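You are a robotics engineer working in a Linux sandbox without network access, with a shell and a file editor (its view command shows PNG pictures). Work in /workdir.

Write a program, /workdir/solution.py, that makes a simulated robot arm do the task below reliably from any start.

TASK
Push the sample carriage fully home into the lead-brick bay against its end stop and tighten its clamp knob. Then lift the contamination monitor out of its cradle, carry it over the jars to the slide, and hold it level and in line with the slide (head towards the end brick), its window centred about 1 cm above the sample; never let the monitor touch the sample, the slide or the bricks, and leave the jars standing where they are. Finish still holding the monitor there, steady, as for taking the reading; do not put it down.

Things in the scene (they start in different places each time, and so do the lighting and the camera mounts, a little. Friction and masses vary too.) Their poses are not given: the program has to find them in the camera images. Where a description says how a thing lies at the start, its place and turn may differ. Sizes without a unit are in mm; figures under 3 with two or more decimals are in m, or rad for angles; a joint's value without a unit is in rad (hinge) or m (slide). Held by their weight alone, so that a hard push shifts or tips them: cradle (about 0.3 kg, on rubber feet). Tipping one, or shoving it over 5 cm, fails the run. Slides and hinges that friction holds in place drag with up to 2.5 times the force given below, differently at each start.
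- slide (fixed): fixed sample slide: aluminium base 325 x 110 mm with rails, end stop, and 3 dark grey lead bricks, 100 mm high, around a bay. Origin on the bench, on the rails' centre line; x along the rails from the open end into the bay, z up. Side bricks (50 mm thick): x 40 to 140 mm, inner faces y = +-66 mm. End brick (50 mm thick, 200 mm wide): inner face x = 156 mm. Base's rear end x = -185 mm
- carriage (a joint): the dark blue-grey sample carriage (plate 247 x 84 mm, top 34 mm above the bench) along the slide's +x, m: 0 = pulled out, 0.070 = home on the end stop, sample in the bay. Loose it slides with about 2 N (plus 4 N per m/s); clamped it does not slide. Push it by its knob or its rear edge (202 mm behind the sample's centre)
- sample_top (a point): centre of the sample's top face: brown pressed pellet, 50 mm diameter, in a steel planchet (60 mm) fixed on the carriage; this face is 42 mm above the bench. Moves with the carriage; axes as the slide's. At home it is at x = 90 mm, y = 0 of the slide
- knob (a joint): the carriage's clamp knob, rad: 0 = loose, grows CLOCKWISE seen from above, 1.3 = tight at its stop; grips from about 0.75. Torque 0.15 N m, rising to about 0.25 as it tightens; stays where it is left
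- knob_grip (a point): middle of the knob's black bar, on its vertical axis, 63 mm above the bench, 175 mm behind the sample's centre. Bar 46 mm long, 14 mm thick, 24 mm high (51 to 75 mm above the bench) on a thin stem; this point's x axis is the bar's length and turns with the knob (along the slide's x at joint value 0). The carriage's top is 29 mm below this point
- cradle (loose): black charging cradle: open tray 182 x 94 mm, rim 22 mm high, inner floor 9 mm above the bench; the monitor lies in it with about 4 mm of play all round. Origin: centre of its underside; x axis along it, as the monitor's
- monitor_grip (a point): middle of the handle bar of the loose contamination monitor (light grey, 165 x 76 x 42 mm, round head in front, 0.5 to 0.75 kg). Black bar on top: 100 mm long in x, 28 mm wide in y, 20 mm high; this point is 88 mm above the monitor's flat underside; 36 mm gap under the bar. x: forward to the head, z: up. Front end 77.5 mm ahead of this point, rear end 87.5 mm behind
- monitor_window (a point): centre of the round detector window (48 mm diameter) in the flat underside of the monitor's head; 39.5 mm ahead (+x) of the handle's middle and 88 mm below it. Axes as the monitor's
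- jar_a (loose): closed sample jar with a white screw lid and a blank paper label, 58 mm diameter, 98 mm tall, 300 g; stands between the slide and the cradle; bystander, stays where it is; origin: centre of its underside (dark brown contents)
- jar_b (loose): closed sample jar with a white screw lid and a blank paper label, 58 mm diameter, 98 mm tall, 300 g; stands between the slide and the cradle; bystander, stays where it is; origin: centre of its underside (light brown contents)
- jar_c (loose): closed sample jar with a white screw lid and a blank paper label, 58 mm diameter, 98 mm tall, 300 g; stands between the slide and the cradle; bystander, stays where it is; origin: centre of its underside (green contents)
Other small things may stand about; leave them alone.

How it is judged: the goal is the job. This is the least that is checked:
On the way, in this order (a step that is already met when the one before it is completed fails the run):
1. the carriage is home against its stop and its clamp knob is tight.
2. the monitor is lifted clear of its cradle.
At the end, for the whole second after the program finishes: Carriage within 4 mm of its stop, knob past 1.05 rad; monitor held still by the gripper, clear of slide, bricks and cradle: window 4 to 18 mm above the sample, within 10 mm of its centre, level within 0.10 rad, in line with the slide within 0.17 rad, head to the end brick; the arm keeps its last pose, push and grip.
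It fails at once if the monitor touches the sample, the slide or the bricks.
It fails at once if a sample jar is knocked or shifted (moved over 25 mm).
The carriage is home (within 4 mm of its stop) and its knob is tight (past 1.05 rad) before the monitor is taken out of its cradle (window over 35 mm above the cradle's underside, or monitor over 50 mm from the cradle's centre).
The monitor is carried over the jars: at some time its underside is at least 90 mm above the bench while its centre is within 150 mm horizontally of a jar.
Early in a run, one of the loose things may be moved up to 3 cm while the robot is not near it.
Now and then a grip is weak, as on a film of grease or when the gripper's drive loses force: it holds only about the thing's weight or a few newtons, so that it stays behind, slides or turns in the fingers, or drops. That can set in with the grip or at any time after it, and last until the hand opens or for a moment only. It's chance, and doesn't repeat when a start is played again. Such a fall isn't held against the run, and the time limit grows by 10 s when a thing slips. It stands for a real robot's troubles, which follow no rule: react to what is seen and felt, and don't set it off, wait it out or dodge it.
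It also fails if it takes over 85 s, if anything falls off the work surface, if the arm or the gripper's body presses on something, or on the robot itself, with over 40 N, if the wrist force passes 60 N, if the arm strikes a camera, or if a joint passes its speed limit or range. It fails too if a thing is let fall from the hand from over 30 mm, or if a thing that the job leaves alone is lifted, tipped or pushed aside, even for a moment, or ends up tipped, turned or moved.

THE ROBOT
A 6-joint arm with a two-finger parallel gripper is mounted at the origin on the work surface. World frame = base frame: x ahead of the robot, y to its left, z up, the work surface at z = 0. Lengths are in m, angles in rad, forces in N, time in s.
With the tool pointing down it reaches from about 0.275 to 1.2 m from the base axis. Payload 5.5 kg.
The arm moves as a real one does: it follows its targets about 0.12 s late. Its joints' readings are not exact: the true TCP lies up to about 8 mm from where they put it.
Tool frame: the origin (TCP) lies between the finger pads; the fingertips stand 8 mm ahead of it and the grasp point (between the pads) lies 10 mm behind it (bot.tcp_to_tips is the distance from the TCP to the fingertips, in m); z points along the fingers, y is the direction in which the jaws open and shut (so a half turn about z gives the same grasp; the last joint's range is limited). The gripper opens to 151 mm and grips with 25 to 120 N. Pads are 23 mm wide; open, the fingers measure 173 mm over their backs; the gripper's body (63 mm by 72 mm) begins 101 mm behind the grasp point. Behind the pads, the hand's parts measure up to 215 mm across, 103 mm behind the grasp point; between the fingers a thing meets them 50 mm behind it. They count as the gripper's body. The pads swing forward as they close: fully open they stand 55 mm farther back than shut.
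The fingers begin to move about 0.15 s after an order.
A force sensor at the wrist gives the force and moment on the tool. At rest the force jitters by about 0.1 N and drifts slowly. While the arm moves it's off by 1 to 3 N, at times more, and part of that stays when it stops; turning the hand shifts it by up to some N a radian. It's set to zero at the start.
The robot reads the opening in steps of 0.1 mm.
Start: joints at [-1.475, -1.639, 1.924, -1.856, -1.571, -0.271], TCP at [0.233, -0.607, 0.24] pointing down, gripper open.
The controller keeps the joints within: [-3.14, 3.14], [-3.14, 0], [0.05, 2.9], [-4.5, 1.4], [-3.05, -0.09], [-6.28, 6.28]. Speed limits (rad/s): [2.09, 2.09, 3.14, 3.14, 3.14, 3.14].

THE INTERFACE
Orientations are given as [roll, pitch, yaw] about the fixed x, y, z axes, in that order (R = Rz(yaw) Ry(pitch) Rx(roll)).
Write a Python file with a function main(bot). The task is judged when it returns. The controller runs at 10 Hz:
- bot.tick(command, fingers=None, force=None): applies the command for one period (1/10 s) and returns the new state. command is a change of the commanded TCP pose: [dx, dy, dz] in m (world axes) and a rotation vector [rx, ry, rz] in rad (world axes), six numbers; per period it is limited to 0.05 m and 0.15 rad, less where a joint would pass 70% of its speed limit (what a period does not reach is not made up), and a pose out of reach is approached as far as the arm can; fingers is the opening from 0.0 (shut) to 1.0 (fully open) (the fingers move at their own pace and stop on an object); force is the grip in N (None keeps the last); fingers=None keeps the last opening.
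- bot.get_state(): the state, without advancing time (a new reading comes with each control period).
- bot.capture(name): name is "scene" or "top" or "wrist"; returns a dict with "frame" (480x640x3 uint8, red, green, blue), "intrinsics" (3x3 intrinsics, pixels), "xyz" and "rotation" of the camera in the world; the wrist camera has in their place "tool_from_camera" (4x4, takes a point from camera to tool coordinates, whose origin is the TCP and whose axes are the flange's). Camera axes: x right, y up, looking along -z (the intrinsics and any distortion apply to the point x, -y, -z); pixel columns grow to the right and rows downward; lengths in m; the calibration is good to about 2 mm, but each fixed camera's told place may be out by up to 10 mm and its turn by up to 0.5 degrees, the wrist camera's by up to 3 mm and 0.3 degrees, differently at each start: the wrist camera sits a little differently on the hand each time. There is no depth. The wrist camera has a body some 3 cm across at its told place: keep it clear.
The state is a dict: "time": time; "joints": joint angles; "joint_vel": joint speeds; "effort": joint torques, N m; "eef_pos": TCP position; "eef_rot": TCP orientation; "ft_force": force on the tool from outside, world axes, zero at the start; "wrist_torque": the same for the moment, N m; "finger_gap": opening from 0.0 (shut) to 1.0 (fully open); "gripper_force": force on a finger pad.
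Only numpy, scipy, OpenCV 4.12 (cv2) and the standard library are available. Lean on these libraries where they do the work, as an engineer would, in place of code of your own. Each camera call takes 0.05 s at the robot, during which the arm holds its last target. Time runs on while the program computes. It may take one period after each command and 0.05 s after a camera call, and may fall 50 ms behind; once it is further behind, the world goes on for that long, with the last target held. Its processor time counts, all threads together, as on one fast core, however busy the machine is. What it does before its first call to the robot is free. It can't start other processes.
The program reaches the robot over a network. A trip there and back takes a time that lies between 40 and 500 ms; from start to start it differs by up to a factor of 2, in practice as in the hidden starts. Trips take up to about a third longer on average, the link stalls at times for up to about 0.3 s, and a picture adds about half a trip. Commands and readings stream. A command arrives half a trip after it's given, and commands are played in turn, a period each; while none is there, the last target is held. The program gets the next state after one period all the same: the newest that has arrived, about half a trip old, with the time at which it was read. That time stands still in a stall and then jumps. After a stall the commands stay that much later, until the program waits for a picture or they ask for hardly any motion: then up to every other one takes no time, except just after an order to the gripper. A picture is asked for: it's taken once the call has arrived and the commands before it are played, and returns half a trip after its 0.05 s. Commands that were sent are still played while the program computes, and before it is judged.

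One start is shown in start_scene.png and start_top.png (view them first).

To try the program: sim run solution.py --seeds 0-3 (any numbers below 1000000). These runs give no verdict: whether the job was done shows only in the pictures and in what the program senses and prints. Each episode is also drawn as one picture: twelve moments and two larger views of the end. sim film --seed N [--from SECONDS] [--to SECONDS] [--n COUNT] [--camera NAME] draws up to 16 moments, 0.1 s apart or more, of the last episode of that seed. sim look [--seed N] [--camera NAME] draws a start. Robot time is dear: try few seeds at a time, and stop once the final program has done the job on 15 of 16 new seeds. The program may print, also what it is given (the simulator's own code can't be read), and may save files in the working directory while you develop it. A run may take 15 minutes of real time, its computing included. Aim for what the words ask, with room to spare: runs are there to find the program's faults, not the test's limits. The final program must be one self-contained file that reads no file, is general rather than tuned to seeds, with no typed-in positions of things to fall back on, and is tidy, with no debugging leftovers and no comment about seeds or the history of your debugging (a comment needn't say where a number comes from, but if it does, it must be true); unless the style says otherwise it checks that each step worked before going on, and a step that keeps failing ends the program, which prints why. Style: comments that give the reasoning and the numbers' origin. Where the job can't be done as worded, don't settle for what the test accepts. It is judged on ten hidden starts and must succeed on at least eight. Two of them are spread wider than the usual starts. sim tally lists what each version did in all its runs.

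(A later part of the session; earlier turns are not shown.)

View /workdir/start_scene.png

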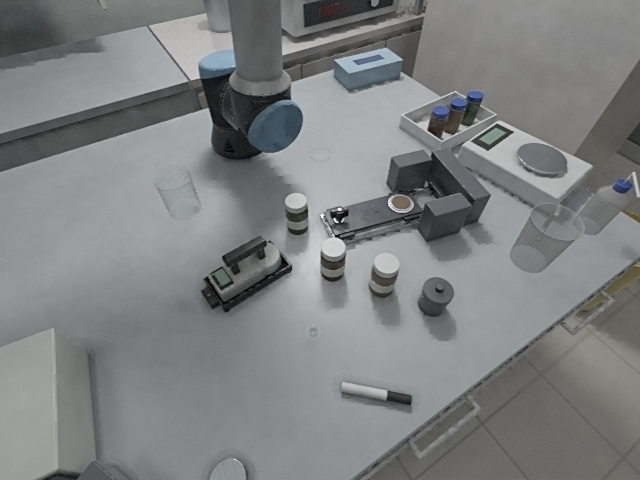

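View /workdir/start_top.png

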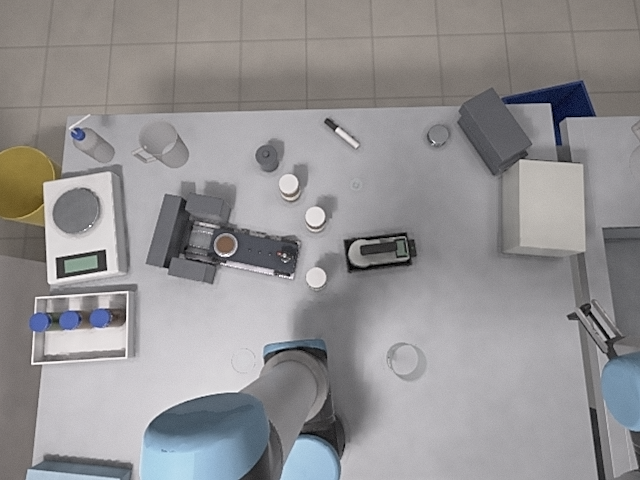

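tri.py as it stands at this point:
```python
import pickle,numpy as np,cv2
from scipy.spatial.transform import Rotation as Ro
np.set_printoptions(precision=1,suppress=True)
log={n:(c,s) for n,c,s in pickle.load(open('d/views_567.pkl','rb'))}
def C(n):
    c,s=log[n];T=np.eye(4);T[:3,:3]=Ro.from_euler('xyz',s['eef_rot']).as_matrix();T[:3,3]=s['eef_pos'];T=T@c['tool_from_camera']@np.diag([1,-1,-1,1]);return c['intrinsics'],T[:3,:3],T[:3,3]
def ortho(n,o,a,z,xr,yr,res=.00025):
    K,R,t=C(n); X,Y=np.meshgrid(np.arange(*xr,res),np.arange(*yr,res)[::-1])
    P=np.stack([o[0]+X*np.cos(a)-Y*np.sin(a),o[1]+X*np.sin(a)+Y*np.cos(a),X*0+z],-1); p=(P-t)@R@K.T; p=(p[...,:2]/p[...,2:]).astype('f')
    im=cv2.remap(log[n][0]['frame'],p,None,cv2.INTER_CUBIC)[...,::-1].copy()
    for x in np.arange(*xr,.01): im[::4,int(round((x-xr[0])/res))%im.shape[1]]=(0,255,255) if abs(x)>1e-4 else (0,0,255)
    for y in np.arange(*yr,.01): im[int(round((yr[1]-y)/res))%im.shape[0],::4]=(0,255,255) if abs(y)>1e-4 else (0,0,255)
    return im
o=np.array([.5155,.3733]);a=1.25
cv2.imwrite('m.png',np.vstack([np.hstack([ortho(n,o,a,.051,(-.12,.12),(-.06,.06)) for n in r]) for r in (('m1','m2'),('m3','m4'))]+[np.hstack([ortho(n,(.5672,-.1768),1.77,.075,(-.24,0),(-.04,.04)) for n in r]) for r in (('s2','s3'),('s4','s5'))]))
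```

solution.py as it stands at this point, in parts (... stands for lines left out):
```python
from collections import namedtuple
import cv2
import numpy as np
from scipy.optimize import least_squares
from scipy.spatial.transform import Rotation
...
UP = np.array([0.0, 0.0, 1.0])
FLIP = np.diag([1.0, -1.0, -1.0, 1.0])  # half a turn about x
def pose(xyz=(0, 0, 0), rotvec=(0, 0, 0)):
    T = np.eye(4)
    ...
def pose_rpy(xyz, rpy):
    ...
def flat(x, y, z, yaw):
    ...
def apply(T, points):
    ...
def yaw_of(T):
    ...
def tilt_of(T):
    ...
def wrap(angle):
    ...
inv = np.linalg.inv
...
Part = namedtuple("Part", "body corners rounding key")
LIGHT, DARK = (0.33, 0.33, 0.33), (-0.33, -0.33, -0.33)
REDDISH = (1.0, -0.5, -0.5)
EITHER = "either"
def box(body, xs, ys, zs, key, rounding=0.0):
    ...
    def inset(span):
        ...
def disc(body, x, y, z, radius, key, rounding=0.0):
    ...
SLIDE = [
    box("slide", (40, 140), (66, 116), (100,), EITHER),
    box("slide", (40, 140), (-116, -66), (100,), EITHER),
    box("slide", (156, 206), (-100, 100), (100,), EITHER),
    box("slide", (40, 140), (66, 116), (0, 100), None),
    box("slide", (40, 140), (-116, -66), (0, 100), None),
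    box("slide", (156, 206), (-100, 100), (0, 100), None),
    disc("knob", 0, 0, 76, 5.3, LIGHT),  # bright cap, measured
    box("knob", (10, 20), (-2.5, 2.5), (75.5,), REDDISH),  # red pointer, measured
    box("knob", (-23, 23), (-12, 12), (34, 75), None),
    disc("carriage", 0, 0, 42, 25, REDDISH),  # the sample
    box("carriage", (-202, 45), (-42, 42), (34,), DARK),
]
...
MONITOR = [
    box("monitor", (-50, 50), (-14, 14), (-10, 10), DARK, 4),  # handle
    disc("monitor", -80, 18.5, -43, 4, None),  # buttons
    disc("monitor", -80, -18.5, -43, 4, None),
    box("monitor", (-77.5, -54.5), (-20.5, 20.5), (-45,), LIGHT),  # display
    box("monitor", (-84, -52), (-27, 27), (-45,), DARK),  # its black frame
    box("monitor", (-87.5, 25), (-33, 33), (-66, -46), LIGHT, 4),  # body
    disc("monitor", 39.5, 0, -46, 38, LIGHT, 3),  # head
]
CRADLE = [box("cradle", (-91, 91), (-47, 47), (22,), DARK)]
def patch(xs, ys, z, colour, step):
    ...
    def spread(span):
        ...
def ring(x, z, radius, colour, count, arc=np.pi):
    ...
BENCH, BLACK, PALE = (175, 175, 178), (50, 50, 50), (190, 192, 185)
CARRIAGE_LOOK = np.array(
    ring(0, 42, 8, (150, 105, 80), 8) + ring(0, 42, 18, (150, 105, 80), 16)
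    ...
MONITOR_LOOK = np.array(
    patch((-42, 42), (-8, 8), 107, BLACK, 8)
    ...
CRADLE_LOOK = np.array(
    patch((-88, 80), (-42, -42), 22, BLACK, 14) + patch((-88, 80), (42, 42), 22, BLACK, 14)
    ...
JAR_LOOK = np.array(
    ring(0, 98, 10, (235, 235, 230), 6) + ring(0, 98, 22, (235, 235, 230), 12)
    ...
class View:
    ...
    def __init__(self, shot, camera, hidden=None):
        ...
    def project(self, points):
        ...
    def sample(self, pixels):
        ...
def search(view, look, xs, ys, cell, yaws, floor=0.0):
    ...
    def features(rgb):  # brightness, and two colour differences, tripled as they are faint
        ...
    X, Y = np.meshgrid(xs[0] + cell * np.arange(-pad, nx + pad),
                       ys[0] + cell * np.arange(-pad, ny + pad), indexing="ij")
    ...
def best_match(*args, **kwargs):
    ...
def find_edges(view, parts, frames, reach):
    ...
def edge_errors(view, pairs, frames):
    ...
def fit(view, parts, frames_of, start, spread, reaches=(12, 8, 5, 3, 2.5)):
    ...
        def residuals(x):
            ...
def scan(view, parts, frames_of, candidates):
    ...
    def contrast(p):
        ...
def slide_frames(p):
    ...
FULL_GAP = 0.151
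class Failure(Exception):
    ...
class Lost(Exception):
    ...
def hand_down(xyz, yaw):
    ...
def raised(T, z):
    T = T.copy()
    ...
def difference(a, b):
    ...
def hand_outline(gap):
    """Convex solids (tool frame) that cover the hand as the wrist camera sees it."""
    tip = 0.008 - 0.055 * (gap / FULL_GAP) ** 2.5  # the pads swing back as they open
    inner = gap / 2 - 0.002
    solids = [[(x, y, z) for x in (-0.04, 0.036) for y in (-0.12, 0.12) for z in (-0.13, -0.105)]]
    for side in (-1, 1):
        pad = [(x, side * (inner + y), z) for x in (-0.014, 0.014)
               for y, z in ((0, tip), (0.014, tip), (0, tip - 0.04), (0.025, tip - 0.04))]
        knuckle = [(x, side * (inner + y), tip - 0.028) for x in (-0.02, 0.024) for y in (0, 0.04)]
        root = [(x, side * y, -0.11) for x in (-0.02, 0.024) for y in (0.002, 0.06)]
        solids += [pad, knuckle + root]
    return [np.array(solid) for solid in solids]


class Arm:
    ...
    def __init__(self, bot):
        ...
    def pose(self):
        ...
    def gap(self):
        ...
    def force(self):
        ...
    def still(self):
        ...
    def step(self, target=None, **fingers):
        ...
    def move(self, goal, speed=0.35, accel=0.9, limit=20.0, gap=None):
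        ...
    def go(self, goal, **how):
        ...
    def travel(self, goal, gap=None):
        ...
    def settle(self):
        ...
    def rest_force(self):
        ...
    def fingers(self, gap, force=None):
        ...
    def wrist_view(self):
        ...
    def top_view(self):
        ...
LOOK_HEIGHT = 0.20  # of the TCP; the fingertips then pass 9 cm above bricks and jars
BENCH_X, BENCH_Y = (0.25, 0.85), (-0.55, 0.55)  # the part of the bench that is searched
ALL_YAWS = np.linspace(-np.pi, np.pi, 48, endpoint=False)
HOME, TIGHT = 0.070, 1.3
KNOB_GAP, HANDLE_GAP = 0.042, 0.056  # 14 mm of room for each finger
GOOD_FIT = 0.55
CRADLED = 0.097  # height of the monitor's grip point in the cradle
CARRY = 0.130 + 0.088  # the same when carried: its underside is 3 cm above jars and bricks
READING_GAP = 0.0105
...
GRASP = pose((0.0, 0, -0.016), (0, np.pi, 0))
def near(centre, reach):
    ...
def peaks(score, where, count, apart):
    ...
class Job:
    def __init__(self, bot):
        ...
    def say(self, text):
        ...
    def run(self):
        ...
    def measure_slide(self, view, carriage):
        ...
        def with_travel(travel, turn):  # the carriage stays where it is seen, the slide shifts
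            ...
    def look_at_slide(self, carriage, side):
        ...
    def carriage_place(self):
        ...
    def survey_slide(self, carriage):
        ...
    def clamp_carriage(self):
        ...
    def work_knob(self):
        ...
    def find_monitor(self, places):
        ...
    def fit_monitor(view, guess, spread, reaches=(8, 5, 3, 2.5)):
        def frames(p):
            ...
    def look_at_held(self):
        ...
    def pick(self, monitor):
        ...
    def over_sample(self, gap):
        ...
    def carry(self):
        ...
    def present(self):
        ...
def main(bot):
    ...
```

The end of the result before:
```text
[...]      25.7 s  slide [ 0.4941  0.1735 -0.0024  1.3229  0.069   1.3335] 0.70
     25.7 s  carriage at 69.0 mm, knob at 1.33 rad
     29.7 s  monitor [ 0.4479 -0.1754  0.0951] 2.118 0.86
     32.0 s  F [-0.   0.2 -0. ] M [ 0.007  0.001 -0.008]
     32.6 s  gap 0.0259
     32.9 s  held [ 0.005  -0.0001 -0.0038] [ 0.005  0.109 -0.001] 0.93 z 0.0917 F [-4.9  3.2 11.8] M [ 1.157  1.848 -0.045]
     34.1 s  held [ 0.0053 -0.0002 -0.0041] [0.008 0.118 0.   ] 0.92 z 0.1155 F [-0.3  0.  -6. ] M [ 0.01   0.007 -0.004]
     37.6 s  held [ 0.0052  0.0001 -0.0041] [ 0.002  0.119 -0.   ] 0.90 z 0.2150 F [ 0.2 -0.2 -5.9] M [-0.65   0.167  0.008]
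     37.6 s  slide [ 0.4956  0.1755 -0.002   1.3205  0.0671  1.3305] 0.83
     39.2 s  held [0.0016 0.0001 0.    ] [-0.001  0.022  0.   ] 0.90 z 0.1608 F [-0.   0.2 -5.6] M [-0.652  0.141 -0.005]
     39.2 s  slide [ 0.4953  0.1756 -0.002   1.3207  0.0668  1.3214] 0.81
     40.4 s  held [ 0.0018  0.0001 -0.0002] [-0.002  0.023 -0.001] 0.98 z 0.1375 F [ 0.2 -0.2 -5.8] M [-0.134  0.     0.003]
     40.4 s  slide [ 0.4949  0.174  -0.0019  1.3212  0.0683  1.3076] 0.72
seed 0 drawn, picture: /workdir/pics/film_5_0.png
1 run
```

```bash
cd /workdir; cat > t3.py <<'E'
from solution import *
import solution as S,dev,sys
np.set_printoptions(precision=4,suppress=True,linewidth=160)
ims=[]
for n,c,s in dev.load(sys.argv[1]):
    if n!='wrist': continue
    T=pose_rpy(s['eef_pos'],s['eef_rot']); v=View(c,T@pose((.0033,-.0003,0))@c['tool_from_camera'],[apply(T,x) for x in hand_outline(s['finger_gap']*FULL_GAP)])
    if .15<s['finger_gap']<.18 and s['gripper_force']>20: im,r=dev.overlay(S,v,MONITOR,{'monitor':T@inv(GRASP)},1);print(r)
    else: im,r=dev.overlay(S,v,[],{},1)
    ims.append(im)
while len(ims)%3: ims.append(ims[0]*0)
cv2.imwrite('m.png',np.vstack([np.hstack(ims[i:i+3]) for i in range(0,len(ims),3)]))
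E
python3 t3.py 0
```

View /workdir/m.png

```text
['0.92(24)', '-0.36(47)', '-0.66(68)', '-0.72(72)']
['0.91(23)', '-0.32(48)', '-0.46(60)', '-0.55(60)']
['0.18(26)', '-0.53(44)', '-0.56(68)', '0.40(69)']
['-0.25(25)', '-0.55(43)', '-0.57(70)', '0.69(59)']
['-0.25(26)', '-0.40(48)', '-0.54(64)', '0.04(70)']
```

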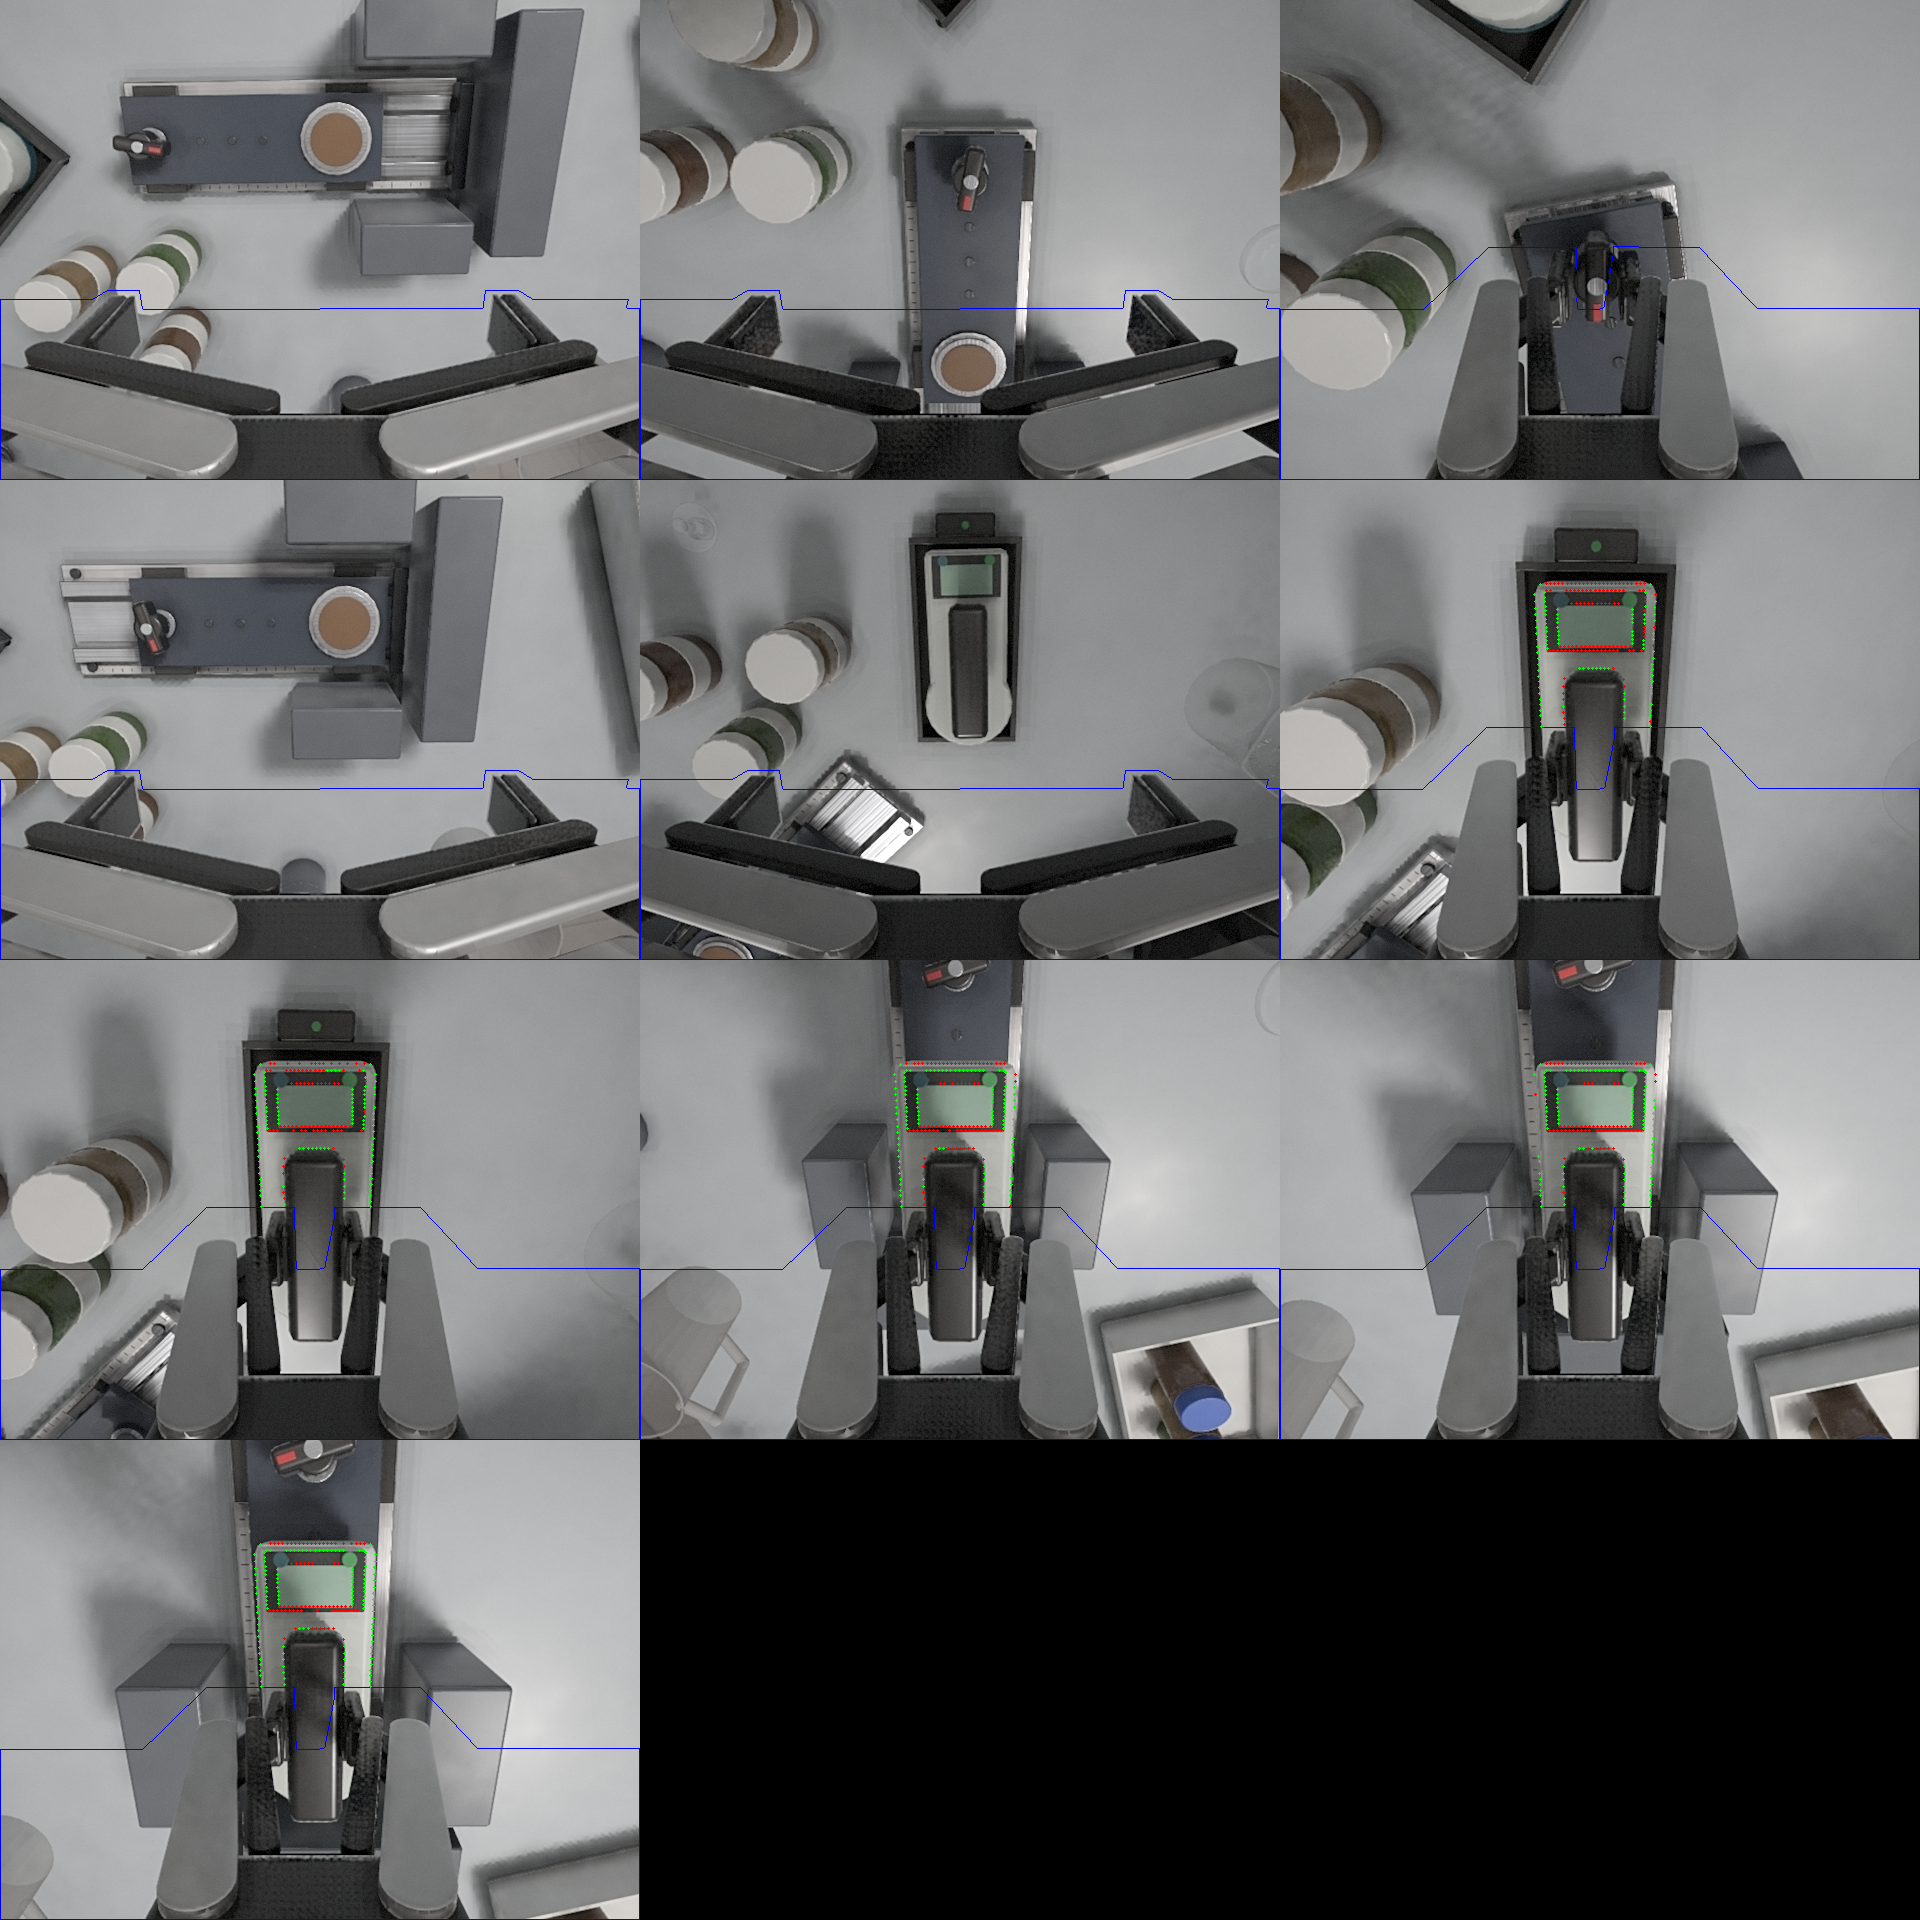

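```bash
cd /workdir; python3 - <<'E'
s=open('ctl.py').read()
a=s.index("    inner = gap / 2 - 0.002"); b=s.index("    return [np.array(solid)")
s=s[:a]+'''    solids = [[(x, y, z) for x in (-0.04, 0.015) for y in (-0.1, 0.1) for z in (-0.15, -0.123)]]
    for side in (-1, 1):
        pad = [(x, side * (gap / 2 + y), z) for x in (-0.013, 0.013)
               for y, z in ((0, tip), (0.014, tip), (0, tip - 0.04), (0.025, tip - 0.04))]
        knuckle = [(0.013, side * (gap / 2 + y), tip - 0.038) for y in (0.005, 0.043)]
        root = [(0.009, side * y, -0.125) for y in (0.009, 0.05 + gap / 2)]
        solids += [pad, knuckle + root]
'''+s[b:]
open('ctl.py','w').write(s)
E
cat vis.py ctl.py > solution.py; python3 t3.py 0; cp m.png m2.png
cat > t4.py <<'E'
from solution import *
import solution as S,dev,sys,pickle
np.set_printoptions(precision=3,suppress=True,linewidth=160)
D=dict(hl=50,hw=14,hr=4,d0=-77.5,d1=-54.5,dw=20.5,dz=-45,b0=-84,b1=-52,bw=27,rear=-87.5,w=33,br=4,R=38,Rr=3,hx=39.5)
def model(d):
    return [box("monitor",(-d['hl'],d['hl']),(-d['hw'],d['hw']),(-10,10),DARK,d['hr']),MONITOR[1],MONITOR[2],
     box("monitor",(d['d0'],d['d1']),(-d['dw'],d['dw']),(d['dz'],),LIGHT),box("monitor",(d['b0'],d['b1']),(-d['bw'],d['bw']),(d['dz'],),DARK),
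     box("monitor",(d['rear'],25),(-d['w'],d['w']),(-66,-46),LIGHT,d['br']),disc("monitor",d['hx'],0,-46,d['R'],LIGHT,d['Rr'])]
sets=[([(c,s) for n,c,s in pickle.load(open('d/views_567.pkl','rb')) if n[0]=='m'],[.5285,.3565,.097,1.268],[-.003,0])]
for k in sys.argv[1:]:
    L=[(c,s) for n,c,s in dev.load(k) if n=='wrist']; i=[j for j,(c,s) in enumerate(L) if .15<s['finger_gap']<.19 and s['gripper_force']>40][0]
    M=pose_rpy(L[i][1]['eef_pos'],L[i][1]['eef_rot'])@inv(GRASP); sets.append((L[i-1:],[*M[:3,3],yaw_of(M)],[0,0]))
keys=list(D); x=np.zeros(len(keys)+len(sets)*16)
def unpack(x):
    d={k:D[k]+x[i]*(1.5 if k not in('hl','hw') else .3) for i,k in enumerate(keys)}; out=[]
    for j,(vs,m,e) in enumerate(sets):
        y=x[len(keys)+16*j:][:16]; M=flat(*(m+y[:4]*[.005,.005,.004,.02])); Cr=M@flat(-.005+y[4]*.003,y[5]*.003,-.097,y[6]*.02); Th=None
        for c,s in vs:
            T=pose_rpy(s['eef_pos'],s['eef_rot']); cam=T@pose(y[7:10]*.002,y[10:13]*.003)@c['tool_from_camera']
            held=s['gripper_force']>40
            if held and Th is None: Th=inv(T)@M@pose((y[13]*.0003,y[14]*.003,0),(0,0,y[15]*.01)); first=True
            out.append((c,s,cam,{'monitor':T@Th if held else M,'cradle':Cr},not held))
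    return d,out
V=None
for reach in (7,5,3,2.5,2.5):
    d,out=unpack(x); P=[]; V=[]
    for c,s,cam,fr,cr in out:
        T=pose_rpy(s['eef_pos'],s['eef_rot']); v=View(c,cam,[apply(T,h) for h in hand_outline(s['finger_gap']*FULL_GAP)]); V.append(v)
        parts=model(d)+(CRADLE if cr else []); pr=find_edges(v,parts,fr,reach)[0]; q=[]
        for part,pts,n,e in pr:
            i=[id(p) for p in parts].index(id(part)); c0=part.corners.min(0); sp=np.maximum(np.ptp(part.corners,axis=0),1e-9); q.append((i,(pts-c0)/sp,n,e))
        P.append(q)
    def errs(x):
        d,out=unpack(x); parts=model(d)+CRADLE; r=[]
        for v,q,(c,s,cam,fr,cr) in zip(V,P,out):
            v.from_world=inv(cam@FLIP)
            r.append([edge_errors(v,[(parts[i],parts[i].corners.min(0)+u*np.ptp(parts[i].corners,axis=0),n,e)],fr) for i,u,n,e in q])
        return r
    def res(x):
        e=np.concatenate(sum(errs(x),[]))/(reach/4); return np.r_[np.sign(e)*np.sqrt(np.log1p(e*e)),x]
    x=least_squares(res,x,max_nfev=10).x
print({k:round(float(v),2) for k,v in unpack(x)[0].items()}); print(x[len(keys):].reshape(-1,16))
for r in errs(x): print([f'{np.median(e):.2f}±{np.median(abs(e)):.2f}' for e in r if len(e)])
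E
python3 t4.py 0
python3 -c "
import cv2,numpy as np,dev
L=[c['frame'] for n,c,s in dev.load(0) if n=='wrist']
cv2.imwrite('m.png',np.hstack([cv2.resize(f[80:420,240:400,::-1],None,fx=4,fy=4,interpolation=cv2.INTER_CUBIC) for f in (L[5],L[7],L[9])]))"
```

View /workdir/m.png

View /workdir/m2.png

```text
['0.47(51)', '-0.36(47)', '-0.66(68)', '-0.69(74)', '0.81(1)']
['0.32(49)', '-0.32(48)', '-0.46(60)', '-0.52(62)', '1.10(1)']
['0.24(53)', '-0.53(44)', '-0.56(68)', '0.35(71)', '-0.84(3)']
['0.27(45)', '-0.55(43)', '-0.57(70)', '0.59(61)', '-1.06(2)']
['0.36(48)', '-0.40(48)', '-0.54(64)', '0.03(72)', '-1.17(3)']
{'hl': 49.95, 'hw': 13.7, 'hr': 5.96, 'd0': -81.56, 'd1': -53.45, 'dw': 20.26, 'dz': -42.6, 'b0': -82.69, 'b1': -50.99, 'bw': 26.84, 'rear': -88.22, 'w': 33.32, 'br': 7.51, 'R': 38.11, 'Rr': 3.92, 'hx': 39.25}
[[-0.047 -0.079  0.148 -0.455  0.627 -0.379  0.282  0.694  1.069  0.069 -0.095  0.751  2.819  0.    -0.     0.   ]
 [-0.25   0.255  0.506 -0.003 -0.667 -0.413 -0.759  0.136  0.039  0.256 -0.076  1.163  0.041  0.478  0.063  0.032]]
['-0.11±0.19', '0.03±0.12', '-0.18±0.30', '-0.07±0.14', '0.09±0.21', '0.05±0.14']
['-0.12±0.27', '0.57±0.60', '-0.28±0.28', '-0.33±0.36', '-0.05±0.18', '-0.07±0.18']
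['0.06±0.09', '0.23±0.28', '-0.03±0.15', '-0.07±0.16', '-0.01±0.13', '0.03±0.14']
['0.11±0.14', '0.15±0.16', '0.09±0.23', '-0.03±0.23', '-0.08±0.16', '0.04±0.20']
['0.13±0.14', '0.01±0.04', '0.16±0.19', '0.03±0.13', '0.08±0.17', '-0.00±0.17']
['0.05±0.29', '-0.02±0.24', '0.01±0.24', '0.08±0.19', '0.80±0.80']
['-0.00±0.17', '-0.02±0.10', '-0.03±0.27', '-0.10±0.16', '1.04±1.04']
['-0.16±0.33', '-0.04±0.06', '0.05±0.18', '0.07±0.26', '-0.35±0.53']
['-0.24±0.31', '-0.04±0.05', '0.06±0.22', '0.18±0.29', '-0.66±0.66']
['-0.25±0.38', '-0.11±0.12', '-0.03±0.25', '0.12±0.25', '-0.71±0.71']
```

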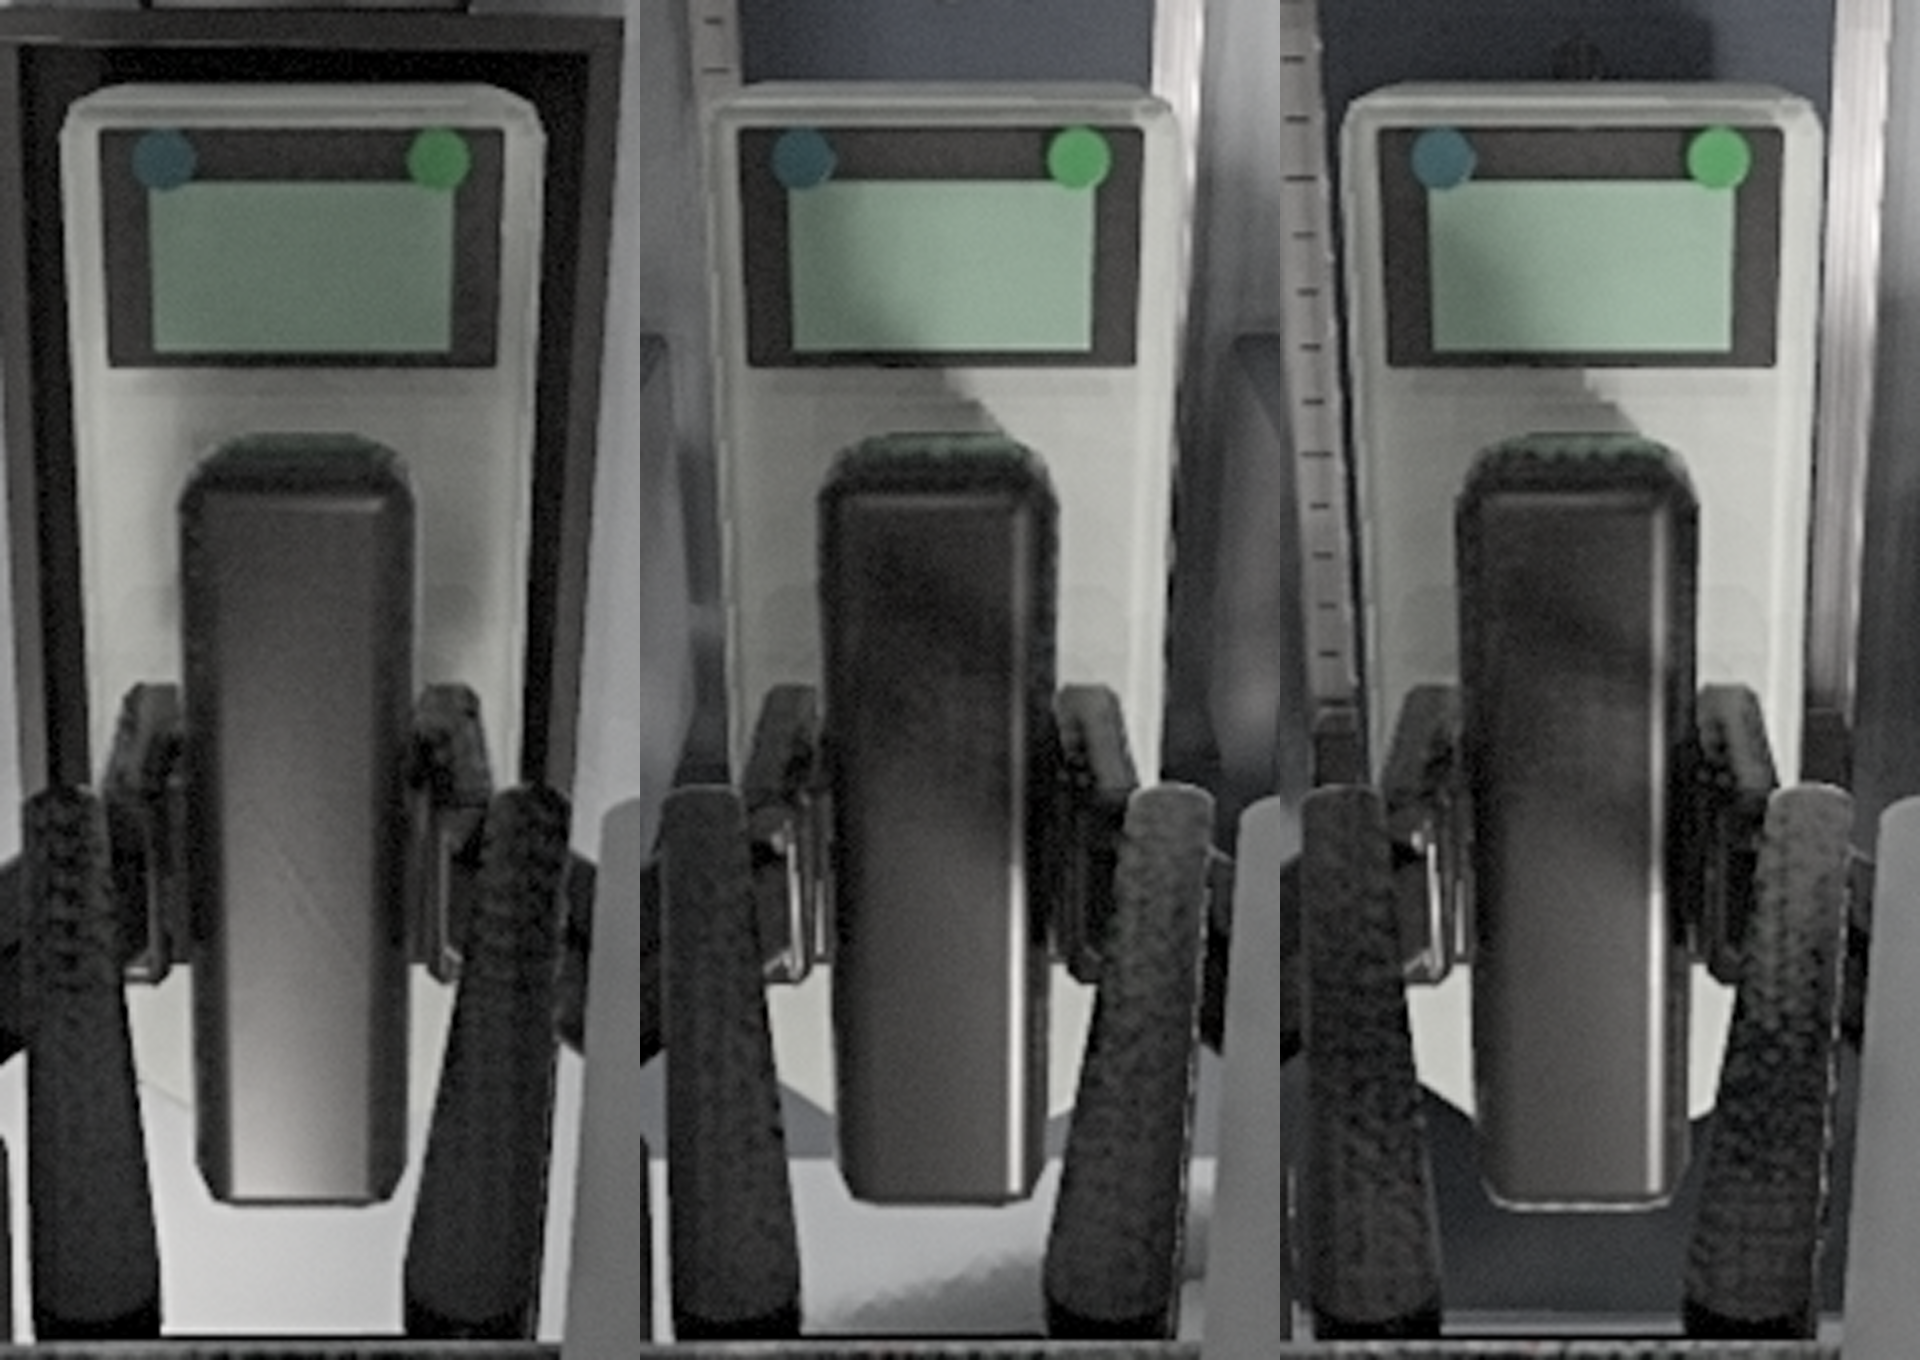

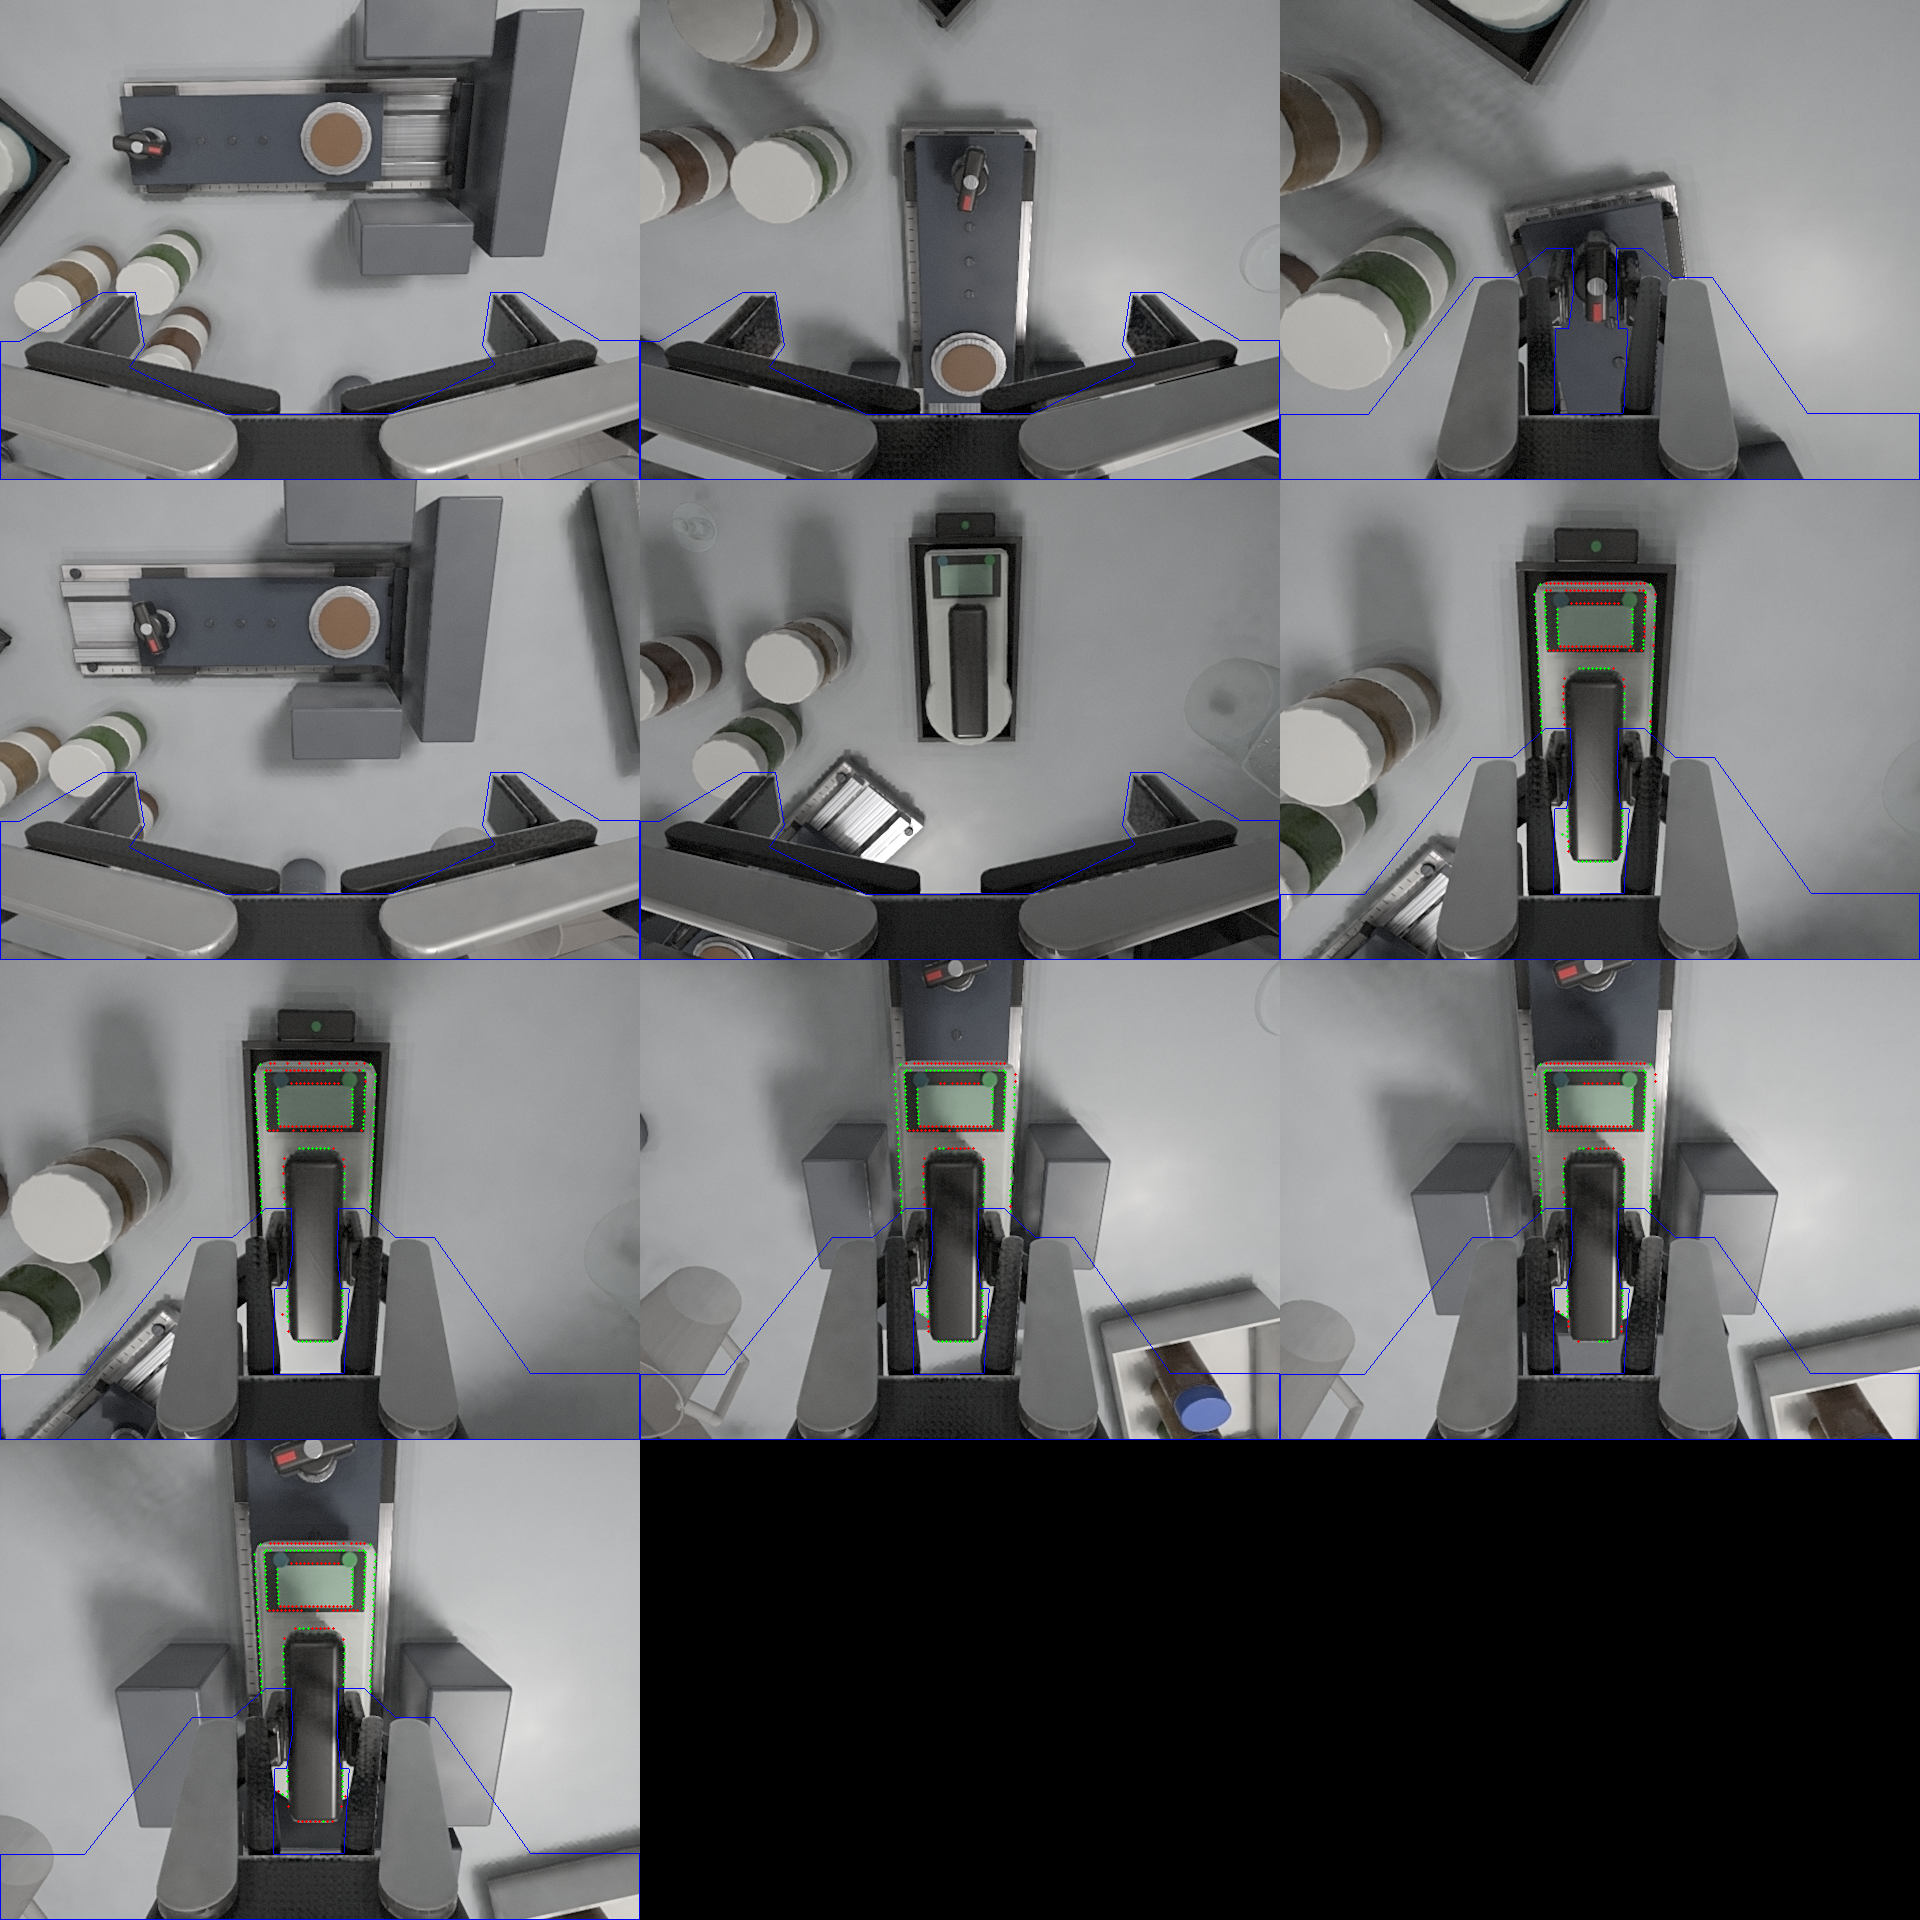

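```bash
cd /workdir; sed -i "s/^D=dict.*/D=dict(hl=50,hw=13.8,hr=6,d0=-76.3,d1=-53.5,dw=20.3,dz=-43,b0=-82.7,b1=-51,bw=26.9,rear=-87.5,w=33,br=6,R=38,Rr=3.9,hx=39.5,bz=-78)/; s/(-66,-46),LIGHT/(d['bz'],-46),LIGHT/; s/for reach in (7,5,3,2.5,2.5)/for reach in (4,3,2.5,2.5)/; s/\.002,y\[10:13\]\*\.003/.002,y[10:13]*.005/" t4.py; sed -i "s/\[.5285,.3565,.097,1.268\]/[.5285,.3565,.097,1.268]/; s/for reach in (4,3,2.5,2.5)/for reach in (7,4,3,2.5,2.5)/; s/(1.5 if k not in('hl','hw') else .3)/(3 if k=='bz' else .7 if k not in('hl','hw','d0') else .3)/" t4.py; python3 t4.py 0
```

```text
{'hl': 50.02, 'hw': 13.72, 'hr': 6.02, 'd0': -75.92, 'd1': -53.52, 'dw': 20.28, 'dz': -42.62, 'b0': -82.81, 'b1': -51.06, 'bw': 26.86, 'rear': -88.12, 'w': 33.36, 'br': 7.52, 'R': 38.1, 'Rr': 3.97, 'hx': 39.31, 'bz': -81.25}
[[-0.058 -0.091  0.152 -0.55   0.64  -0.386  0.305  0.722  1.073  0.074  0.053  0.355  2.026  0.    -0.     0.   ]
 [-0.278  0.219  0.45  -0.049 -0.676 -0.415 -0.745  0.138  0.138  0.235 -0.031  0.834  0.167  1.19   0.057  0.06 ]]
['-0.10±0.17', '-0.09±0.30', '0.07±0.36', '0.04±0.10', '0.09±0.18', '0.07±0.10']
['-0.10±0.22', '-0.46±0.54', '0.00±0.27', '-0.21±0.27', '-0.04±0.17', '-0.07±0.20']
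['0.07±0.09', '0.04±0.20', '-0.01±0.12', '-0.16±0.18', '-0.02±0.15', '0.03±0.14']
['0.12±0.15', '0.02±0.16', '0.02±0.13', '-0.07±0.25', '-0.02±0.22', '0.05±0.27']
['0.12±0.13', '-0.04±0.08', '0.14±0.19', '-0.02±0.17', '0.04±0.16', '-0.05±0.18']
['0.04±0.22', '0.02±0.22', '0.05±0.18', '0.08±0.18', '0.77±0.77']
['-0.10±0.25', '0.02±0.09', '-0.01±0.10', '-0.07±0.11', '0.99±0.99']
['-0.19±0.35', '0.02±0.05', '0.00±0.22', '0.08±0.20', '-0.38±0.46']
['-0.27±0.35', '0.01±0.05', '0.01±0.22', '0.19±0.23', '-0.68±0.68']
['-0.29±0.41', '-0.04±0.09', '-0.08±0.23', '0.07±0.19', '-0.72±0.72']
```

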